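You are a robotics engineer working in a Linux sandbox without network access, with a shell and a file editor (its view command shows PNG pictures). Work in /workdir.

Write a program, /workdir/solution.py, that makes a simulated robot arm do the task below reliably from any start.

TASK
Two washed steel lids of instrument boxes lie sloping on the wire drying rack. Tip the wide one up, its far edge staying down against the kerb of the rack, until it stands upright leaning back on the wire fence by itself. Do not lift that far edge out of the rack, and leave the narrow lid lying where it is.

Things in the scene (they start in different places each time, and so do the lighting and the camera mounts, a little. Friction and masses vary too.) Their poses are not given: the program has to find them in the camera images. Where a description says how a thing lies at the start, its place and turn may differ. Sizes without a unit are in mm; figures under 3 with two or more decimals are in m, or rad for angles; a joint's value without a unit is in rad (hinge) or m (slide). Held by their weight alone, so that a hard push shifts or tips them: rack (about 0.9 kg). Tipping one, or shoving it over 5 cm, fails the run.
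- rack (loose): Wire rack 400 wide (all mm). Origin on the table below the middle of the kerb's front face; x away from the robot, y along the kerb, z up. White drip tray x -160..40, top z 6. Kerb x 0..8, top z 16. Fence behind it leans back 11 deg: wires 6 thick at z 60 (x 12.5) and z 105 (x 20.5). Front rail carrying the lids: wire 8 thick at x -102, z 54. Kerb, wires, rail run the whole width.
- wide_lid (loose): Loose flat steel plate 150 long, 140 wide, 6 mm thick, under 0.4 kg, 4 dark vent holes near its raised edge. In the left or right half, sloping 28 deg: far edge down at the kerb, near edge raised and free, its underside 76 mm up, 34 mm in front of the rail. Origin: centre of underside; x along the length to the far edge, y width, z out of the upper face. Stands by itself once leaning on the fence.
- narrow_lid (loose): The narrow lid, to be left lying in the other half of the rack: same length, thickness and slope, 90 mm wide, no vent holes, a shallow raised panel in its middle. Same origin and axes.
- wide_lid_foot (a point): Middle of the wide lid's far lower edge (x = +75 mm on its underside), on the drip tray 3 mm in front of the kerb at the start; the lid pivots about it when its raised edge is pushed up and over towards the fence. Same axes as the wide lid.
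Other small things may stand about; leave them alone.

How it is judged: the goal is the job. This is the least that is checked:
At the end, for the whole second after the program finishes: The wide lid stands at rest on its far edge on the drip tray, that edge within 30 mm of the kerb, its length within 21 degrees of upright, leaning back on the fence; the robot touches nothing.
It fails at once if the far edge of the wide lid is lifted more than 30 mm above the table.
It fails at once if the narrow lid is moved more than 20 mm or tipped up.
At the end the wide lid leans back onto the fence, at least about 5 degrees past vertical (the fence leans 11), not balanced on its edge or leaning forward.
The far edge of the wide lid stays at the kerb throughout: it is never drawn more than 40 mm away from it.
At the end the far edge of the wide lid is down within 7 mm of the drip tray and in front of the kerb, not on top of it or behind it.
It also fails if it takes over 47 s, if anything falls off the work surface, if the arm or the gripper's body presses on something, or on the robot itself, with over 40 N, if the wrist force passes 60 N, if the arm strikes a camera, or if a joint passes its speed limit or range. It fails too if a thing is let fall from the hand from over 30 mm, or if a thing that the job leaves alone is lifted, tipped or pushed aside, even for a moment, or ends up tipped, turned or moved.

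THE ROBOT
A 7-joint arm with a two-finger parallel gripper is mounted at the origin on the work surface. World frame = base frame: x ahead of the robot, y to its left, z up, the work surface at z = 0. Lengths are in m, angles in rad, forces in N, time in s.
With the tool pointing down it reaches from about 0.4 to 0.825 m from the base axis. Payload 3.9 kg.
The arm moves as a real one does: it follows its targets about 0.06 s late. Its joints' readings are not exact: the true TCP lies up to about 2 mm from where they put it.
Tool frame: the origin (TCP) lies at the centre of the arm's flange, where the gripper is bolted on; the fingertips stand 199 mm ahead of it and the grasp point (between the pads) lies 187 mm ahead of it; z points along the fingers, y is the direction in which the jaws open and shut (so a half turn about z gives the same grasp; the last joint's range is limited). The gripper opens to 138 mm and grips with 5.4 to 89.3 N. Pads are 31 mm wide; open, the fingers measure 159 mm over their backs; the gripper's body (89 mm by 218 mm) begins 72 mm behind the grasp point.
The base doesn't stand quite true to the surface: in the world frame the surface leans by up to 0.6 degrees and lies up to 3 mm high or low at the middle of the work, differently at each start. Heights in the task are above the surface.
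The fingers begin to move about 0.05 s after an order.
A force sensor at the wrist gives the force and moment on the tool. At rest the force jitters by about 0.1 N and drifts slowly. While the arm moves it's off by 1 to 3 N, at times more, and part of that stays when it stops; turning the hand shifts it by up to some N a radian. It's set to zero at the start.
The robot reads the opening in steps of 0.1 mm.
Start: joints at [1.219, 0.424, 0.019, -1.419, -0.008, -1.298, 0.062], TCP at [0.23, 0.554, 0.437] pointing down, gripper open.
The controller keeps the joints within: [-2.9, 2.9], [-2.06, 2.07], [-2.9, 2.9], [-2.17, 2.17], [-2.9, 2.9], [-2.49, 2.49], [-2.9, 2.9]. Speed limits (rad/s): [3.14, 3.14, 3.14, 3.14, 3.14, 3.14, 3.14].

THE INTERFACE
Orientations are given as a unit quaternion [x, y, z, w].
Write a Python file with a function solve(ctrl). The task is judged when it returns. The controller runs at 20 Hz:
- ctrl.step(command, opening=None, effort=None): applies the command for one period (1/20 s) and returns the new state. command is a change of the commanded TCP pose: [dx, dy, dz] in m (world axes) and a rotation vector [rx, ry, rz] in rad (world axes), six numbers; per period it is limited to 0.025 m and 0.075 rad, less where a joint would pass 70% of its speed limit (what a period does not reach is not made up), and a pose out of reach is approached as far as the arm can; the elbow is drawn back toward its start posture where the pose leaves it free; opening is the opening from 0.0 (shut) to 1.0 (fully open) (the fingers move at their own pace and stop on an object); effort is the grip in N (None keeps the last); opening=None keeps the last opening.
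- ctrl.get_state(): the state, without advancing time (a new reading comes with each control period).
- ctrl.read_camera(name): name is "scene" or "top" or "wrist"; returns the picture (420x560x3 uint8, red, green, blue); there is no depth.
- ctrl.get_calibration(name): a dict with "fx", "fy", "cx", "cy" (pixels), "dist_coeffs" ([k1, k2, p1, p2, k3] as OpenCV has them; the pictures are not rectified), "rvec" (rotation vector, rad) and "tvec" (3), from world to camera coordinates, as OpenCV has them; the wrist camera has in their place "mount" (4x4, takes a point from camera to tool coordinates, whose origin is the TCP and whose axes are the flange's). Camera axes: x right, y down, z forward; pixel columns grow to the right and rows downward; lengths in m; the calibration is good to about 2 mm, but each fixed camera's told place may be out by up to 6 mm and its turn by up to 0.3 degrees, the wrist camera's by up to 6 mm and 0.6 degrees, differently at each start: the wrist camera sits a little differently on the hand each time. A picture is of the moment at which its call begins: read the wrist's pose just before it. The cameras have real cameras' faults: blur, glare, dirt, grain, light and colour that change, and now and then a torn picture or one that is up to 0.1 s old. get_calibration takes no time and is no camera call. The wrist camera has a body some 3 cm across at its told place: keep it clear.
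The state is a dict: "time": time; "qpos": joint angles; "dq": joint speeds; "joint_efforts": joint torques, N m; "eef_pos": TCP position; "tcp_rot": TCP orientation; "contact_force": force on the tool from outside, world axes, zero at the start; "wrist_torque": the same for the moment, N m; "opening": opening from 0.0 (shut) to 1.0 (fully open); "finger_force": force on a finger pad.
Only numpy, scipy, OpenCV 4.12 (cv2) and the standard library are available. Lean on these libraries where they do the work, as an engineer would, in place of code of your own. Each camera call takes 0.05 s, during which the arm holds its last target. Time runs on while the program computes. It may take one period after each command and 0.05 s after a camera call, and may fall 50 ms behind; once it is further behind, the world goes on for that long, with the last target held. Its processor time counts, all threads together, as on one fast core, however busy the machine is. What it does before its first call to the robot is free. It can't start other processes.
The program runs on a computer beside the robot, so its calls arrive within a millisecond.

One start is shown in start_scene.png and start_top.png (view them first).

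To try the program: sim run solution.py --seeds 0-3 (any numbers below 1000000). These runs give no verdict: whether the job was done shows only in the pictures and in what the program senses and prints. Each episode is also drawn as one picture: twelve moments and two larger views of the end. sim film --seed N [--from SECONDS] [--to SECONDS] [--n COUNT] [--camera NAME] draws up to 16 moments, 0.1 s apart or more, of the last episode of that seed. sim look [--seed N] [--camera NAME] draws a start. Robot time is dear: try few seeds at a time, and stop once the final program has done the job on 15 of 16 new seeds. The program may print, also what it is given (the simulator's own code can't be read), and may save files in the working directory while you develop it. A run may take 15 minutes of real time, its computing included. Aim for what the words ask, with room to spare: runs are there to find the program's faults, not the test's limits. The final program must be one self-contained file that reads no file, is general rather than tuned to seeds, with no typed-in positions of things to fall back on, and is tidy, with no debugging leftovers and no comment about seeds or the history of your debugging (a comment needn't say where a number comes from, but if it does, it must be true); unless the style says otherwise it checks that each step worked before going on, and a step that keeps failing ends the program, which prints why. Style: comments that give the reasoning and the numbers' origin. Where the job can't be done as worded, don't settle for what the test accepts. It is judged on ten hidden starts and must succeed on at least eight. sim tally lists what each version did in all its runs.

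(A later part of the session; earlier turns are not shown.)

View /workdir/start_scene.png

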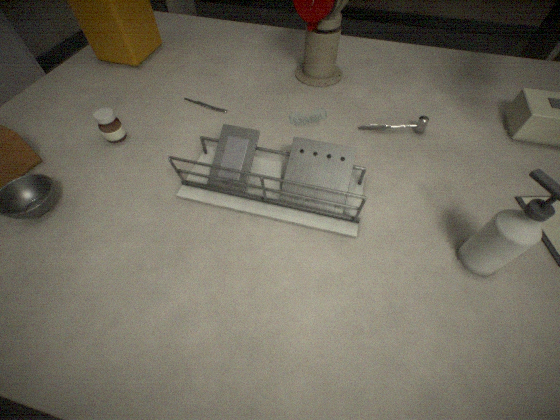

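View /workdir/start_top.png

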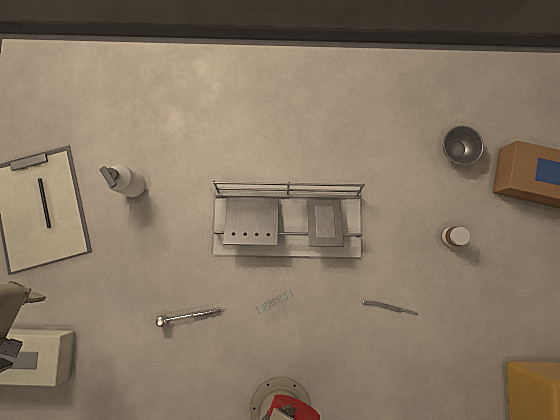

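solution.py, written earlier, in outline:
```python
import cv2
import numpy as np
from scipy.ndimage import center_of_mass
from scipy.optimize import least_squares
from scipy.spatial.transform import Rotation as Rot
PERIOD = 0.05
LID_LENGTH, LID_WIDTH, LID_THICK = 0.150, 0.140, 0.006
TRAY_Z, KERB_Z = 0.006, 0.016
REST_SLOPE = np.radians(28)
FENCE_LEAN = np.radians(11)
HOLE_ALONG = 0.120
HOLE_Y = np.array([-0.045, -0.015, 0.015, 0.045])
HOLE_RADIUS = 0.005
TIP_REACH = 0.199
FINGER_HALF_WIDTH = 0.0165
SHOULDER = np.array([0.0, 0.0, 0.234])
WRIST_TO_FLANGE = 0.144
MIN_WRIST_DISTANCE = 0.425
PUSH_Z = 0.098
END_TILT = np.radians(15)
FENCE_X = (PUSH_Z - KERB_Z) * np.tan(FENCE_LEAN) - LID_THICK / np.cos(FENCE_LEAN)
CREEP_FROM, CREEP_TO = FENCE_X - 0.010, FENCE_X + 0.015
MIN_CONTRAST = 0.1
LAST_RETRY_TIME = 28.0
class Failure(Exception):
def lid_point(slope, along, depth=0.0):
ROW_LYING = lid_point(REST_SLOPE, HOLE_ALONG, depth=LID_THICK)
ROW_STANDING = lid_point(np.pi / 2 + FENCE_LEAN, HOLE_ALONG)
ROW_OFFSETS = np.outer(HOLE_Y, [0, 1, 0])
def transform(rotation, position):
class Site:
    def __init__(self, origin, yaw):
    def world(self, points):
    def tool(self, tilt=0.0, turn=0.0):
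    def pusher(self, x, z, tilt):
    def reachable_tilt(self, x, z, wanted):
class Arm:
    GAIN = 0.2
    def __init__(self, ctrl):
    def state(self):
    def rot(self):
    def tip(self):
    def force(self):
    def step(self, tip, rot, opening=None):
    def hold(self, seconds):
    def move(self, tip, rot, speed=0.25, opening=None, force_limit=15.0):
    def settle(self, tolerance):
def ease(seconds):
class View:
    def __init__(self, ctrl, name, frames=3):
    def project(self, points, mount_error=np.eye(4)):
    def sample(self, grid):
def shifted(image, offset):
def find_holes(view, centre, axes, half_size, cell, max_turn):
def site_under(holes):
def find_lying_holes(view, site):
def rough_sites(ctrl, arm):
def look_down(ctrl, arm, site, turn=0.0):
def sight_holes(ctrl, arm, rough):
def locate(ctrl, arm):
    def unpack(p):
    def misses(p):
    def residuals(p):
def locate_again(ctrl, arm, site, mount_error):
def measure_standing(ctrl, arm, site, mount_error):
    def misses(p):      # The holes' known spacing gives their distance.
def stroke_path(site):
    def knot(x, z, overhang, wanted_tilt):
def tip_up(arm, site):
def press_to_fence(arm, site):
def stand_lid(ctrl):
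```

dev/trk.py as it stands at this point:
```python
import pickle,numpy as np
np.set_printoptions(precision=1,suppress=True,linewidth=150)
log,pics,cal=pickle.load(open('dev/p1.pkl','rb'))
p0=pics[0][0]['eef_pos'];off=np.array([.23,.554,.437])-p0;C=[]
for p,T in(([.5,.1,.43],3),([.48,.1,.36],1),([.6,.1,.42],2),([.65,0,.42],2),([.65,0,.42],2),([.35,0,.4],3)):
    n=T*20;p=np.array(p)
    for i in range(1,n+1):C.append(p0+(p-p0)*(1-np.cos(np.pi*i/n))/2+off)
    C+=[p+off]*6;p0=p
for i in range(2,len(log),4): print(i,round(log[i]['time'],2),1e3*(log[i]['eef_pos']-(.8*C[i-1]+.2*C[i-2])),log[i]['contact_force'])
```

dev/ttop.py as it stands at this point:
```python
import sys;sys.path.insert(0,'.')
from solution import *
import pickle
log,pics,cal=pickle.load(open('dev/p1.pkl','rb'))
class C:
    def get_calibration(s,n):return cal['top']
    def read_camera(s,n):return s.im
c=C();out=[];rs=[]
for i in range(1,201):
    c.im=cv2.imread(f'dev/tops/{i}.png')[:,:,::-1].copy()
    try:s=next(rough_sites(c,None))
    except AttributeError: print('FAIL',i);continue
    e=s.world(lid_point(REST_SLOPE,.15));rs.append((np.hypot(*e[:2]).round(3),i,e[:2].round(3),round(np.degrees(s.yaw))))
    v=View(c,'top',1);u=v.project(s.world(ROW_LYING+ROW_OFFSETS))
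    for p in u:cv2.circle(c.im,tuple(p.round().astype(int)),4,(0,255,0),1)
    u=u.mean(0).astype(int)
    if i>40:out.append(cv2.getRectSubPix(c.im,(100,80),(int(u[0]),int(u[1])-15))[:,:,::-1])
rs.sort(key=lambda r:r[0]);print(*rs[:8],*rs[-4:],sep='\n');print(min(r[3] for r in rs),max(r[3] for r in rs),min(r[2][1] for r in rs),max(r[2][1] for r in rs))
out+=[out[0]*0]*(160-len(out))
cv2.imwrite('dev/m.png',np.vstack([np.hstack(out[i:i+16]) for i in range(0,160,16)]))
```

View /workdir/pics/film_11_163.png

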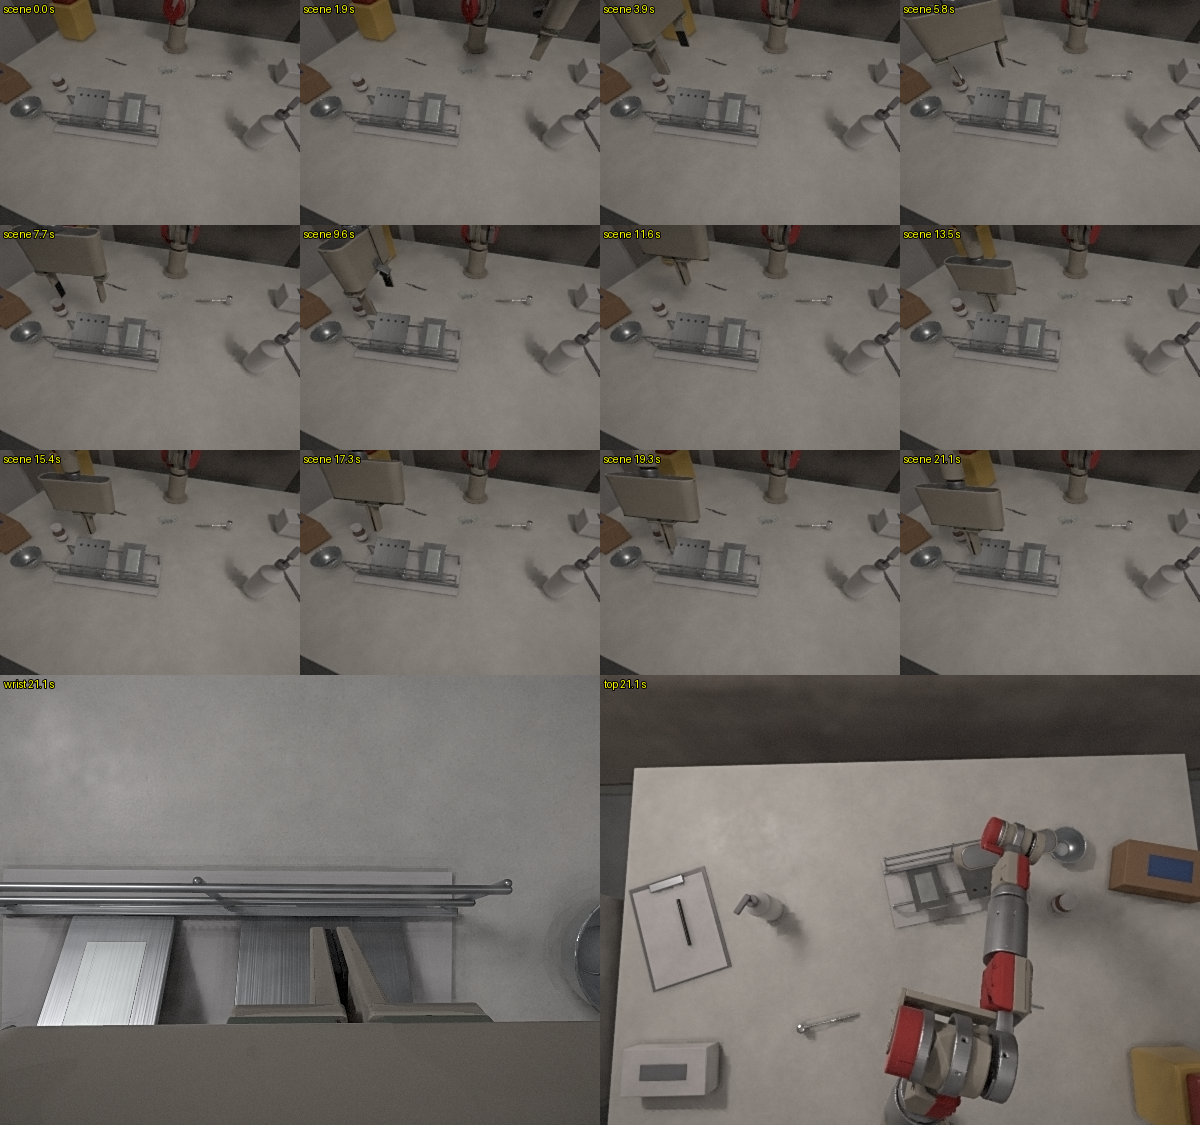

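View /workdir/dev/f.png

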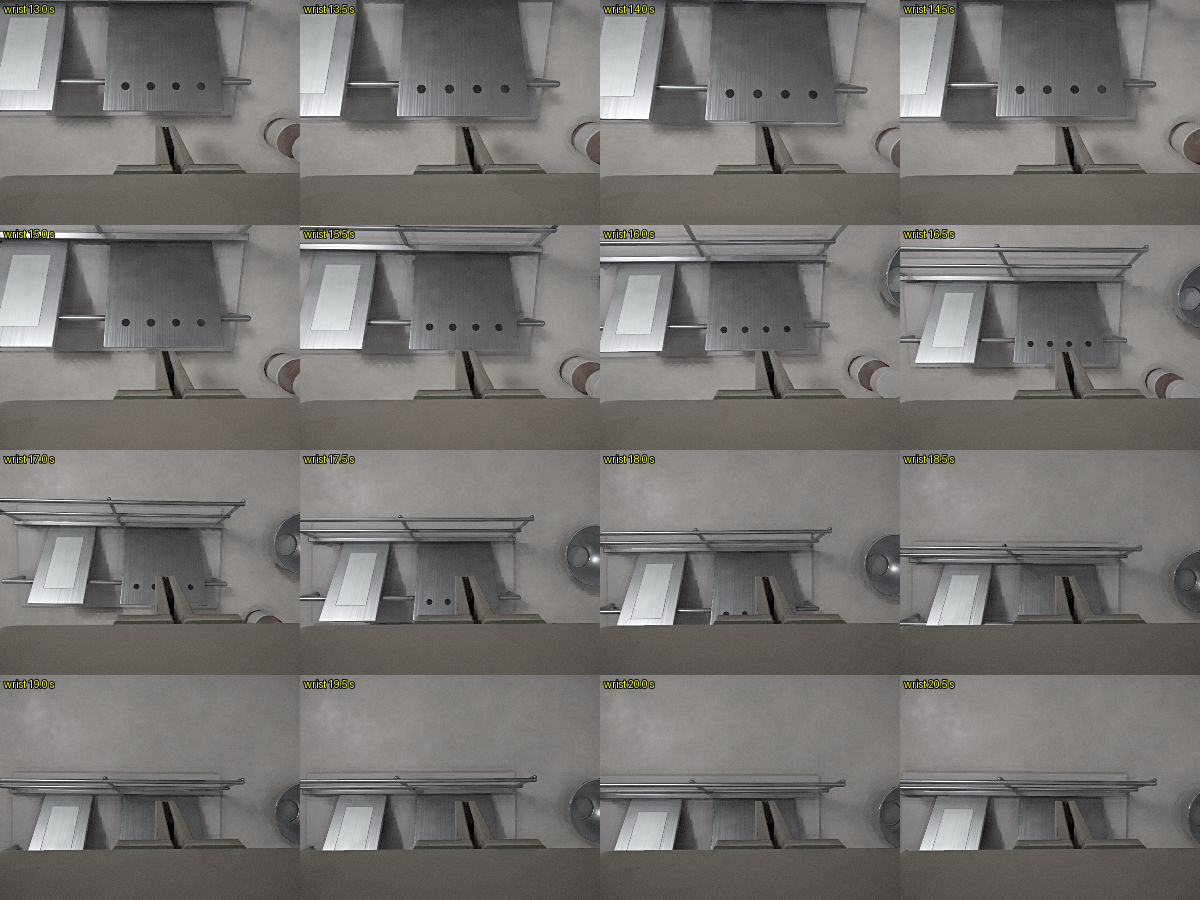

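```bash
cd /workdir; sed -i 's/^LID_LENGTH, LID_WIDTH, LID_THICK = .*/LID_LENGTH, LID_THICK = 0.150, 0.006/' solution.py
cat solution.py > dev/inj_a.py; cat >> dev/inj_a.py <<'E'
_t=tip_up;_n=[0]
def tip_up(arm,site):
    _n[0]+=1;print('tip_up',arm.state['time'])
    if _n[0]>1:return _t(arm,site)
    _t(arm,Site(site.origin+[0,0,.06],site.yaw));arm.move(*site.pusher(CREEP_FROM,PUSH_Z,END_TILT),speed=.08)
E
sim run dev/inj_a.py --seeds 163
cat > dev/clear.py <<'E'
import sys;sys.path.insert(0,'.')
from solution import *
import pickle
log,pics,cal=pickle.load(open('dev/p1.pkl','rb'))
class C:
    def get_calibration(s,n):return cal['top']
    def read_camera(s,n):return s.im
c=C();out=[]
for i in range(1,201):
    c.im=cv2.imread(f'dev/tops/{i}.png')[:,:,::-1].copy()
    try:s=next(rough_sites(c,None))
    except AttributeError:continue
    v=View(c,'top',1);im=cv2.resize(c.im,None,fx=2,fy=2)
    for z,col in((.1,(0,255,0)),(.19,(255,0,0))):
        x1=-.11 if z==.1 else 0
        u=v.project(s.world([[-.205,-.109,z],[-.205,.109,z],[x1,.109,z],[x1,-.109,z]]))
        cv2.polylines(im,[(u*2).astype(np.int32)],True,col,1)
    u=v.project(s.world([-.1,0,.1]))*2;cr=cv2.getRectSubPix(im,(340,260),tuple(map(float,u)))[:,:,::-1].copy();cv2.putText(cr,str(i),(5,20),0,.7,(0,255,255),2)
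    out.append((s.world([-.1,0,0])[1],cr))
out.sort(key=lambda o:-o[0]);out=[o[1] for o in out[:24]+out[-12:]]
cv2.imwrite('dev/m.png',np.vstack([np.hstack(out[i:i+6]) for i in range(0,36,6)]))
E
python3 dev/clear.py
```

View /workdir/dev/m.png

```text
seed 163: ran (41.45 s, 0.1 s of it while the program computed)
  peaks (forces smoothed over 0.04 s; joint_speed as a share of its limit): {'wrist_N': 6.86, 'joint_speed': 0.4}
  printed:
    tip_up 9.9
    tip_up 26.65
    Stopped: the lid is seen neither standing nor lying; the fence was felt
seed 163 drawn, picture: /workdir/pics/film_13_163.png
1 run
```

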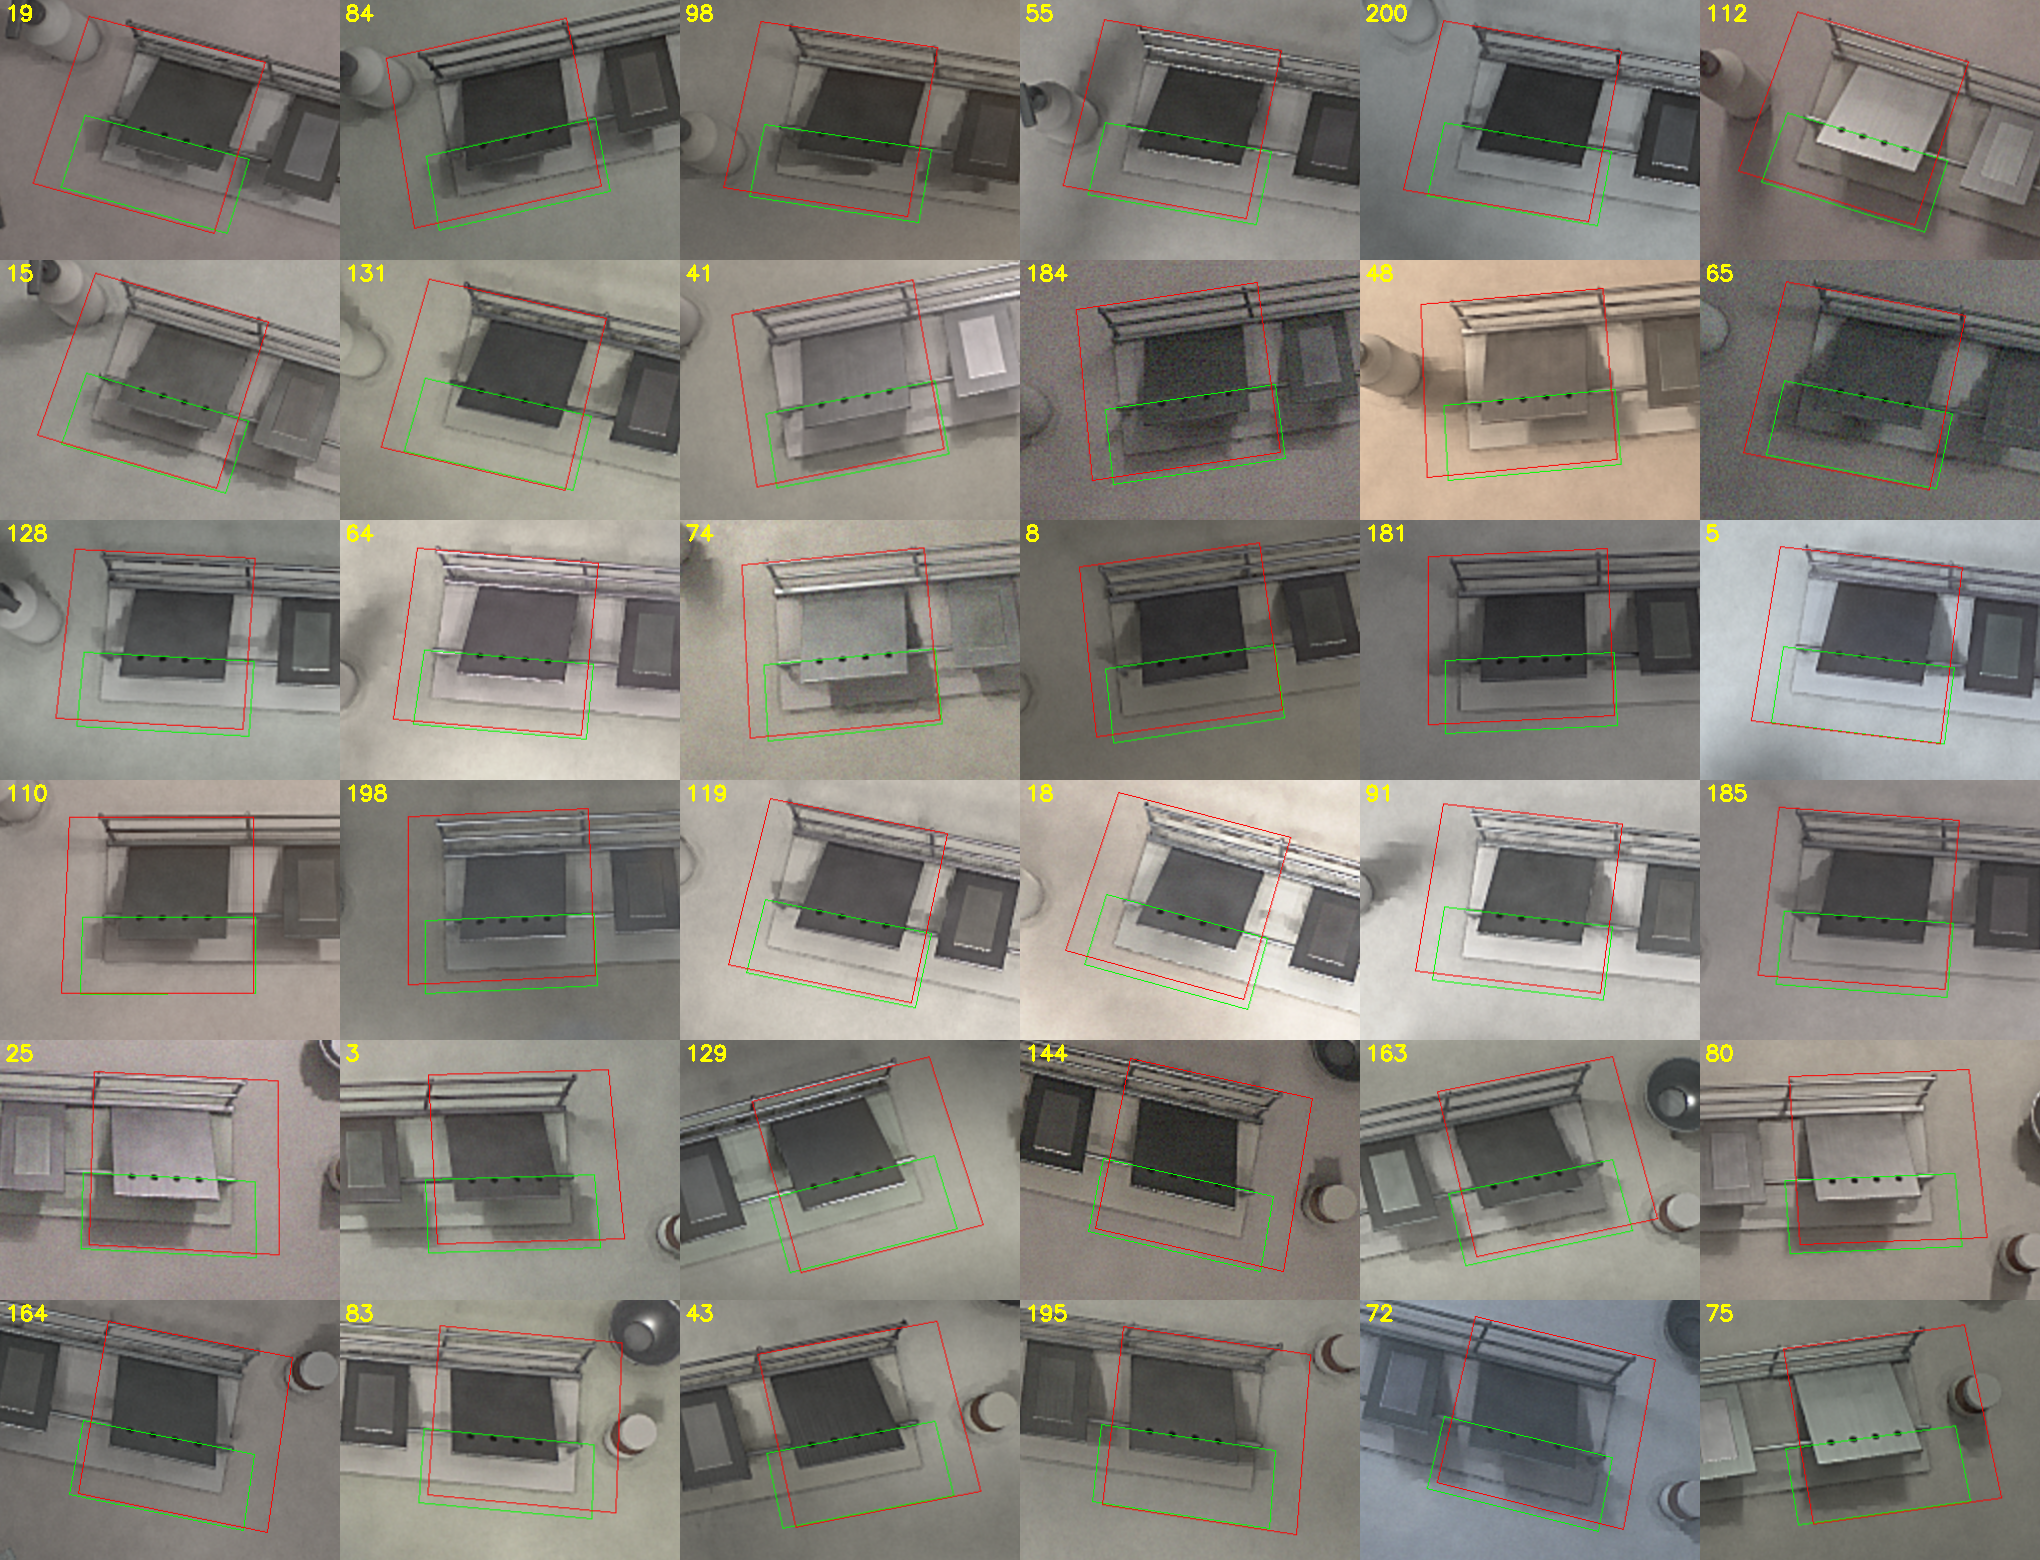

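View /workdir/pics/film_13_163.png

```bash
cd /workdir; f=$(sim film --seed 163 --from 36.5 --to 40 --n 8 --camera wrist | sed 's/.*picture: //'); cp $f dev/f.png
```

View /workdir/dev/f.png

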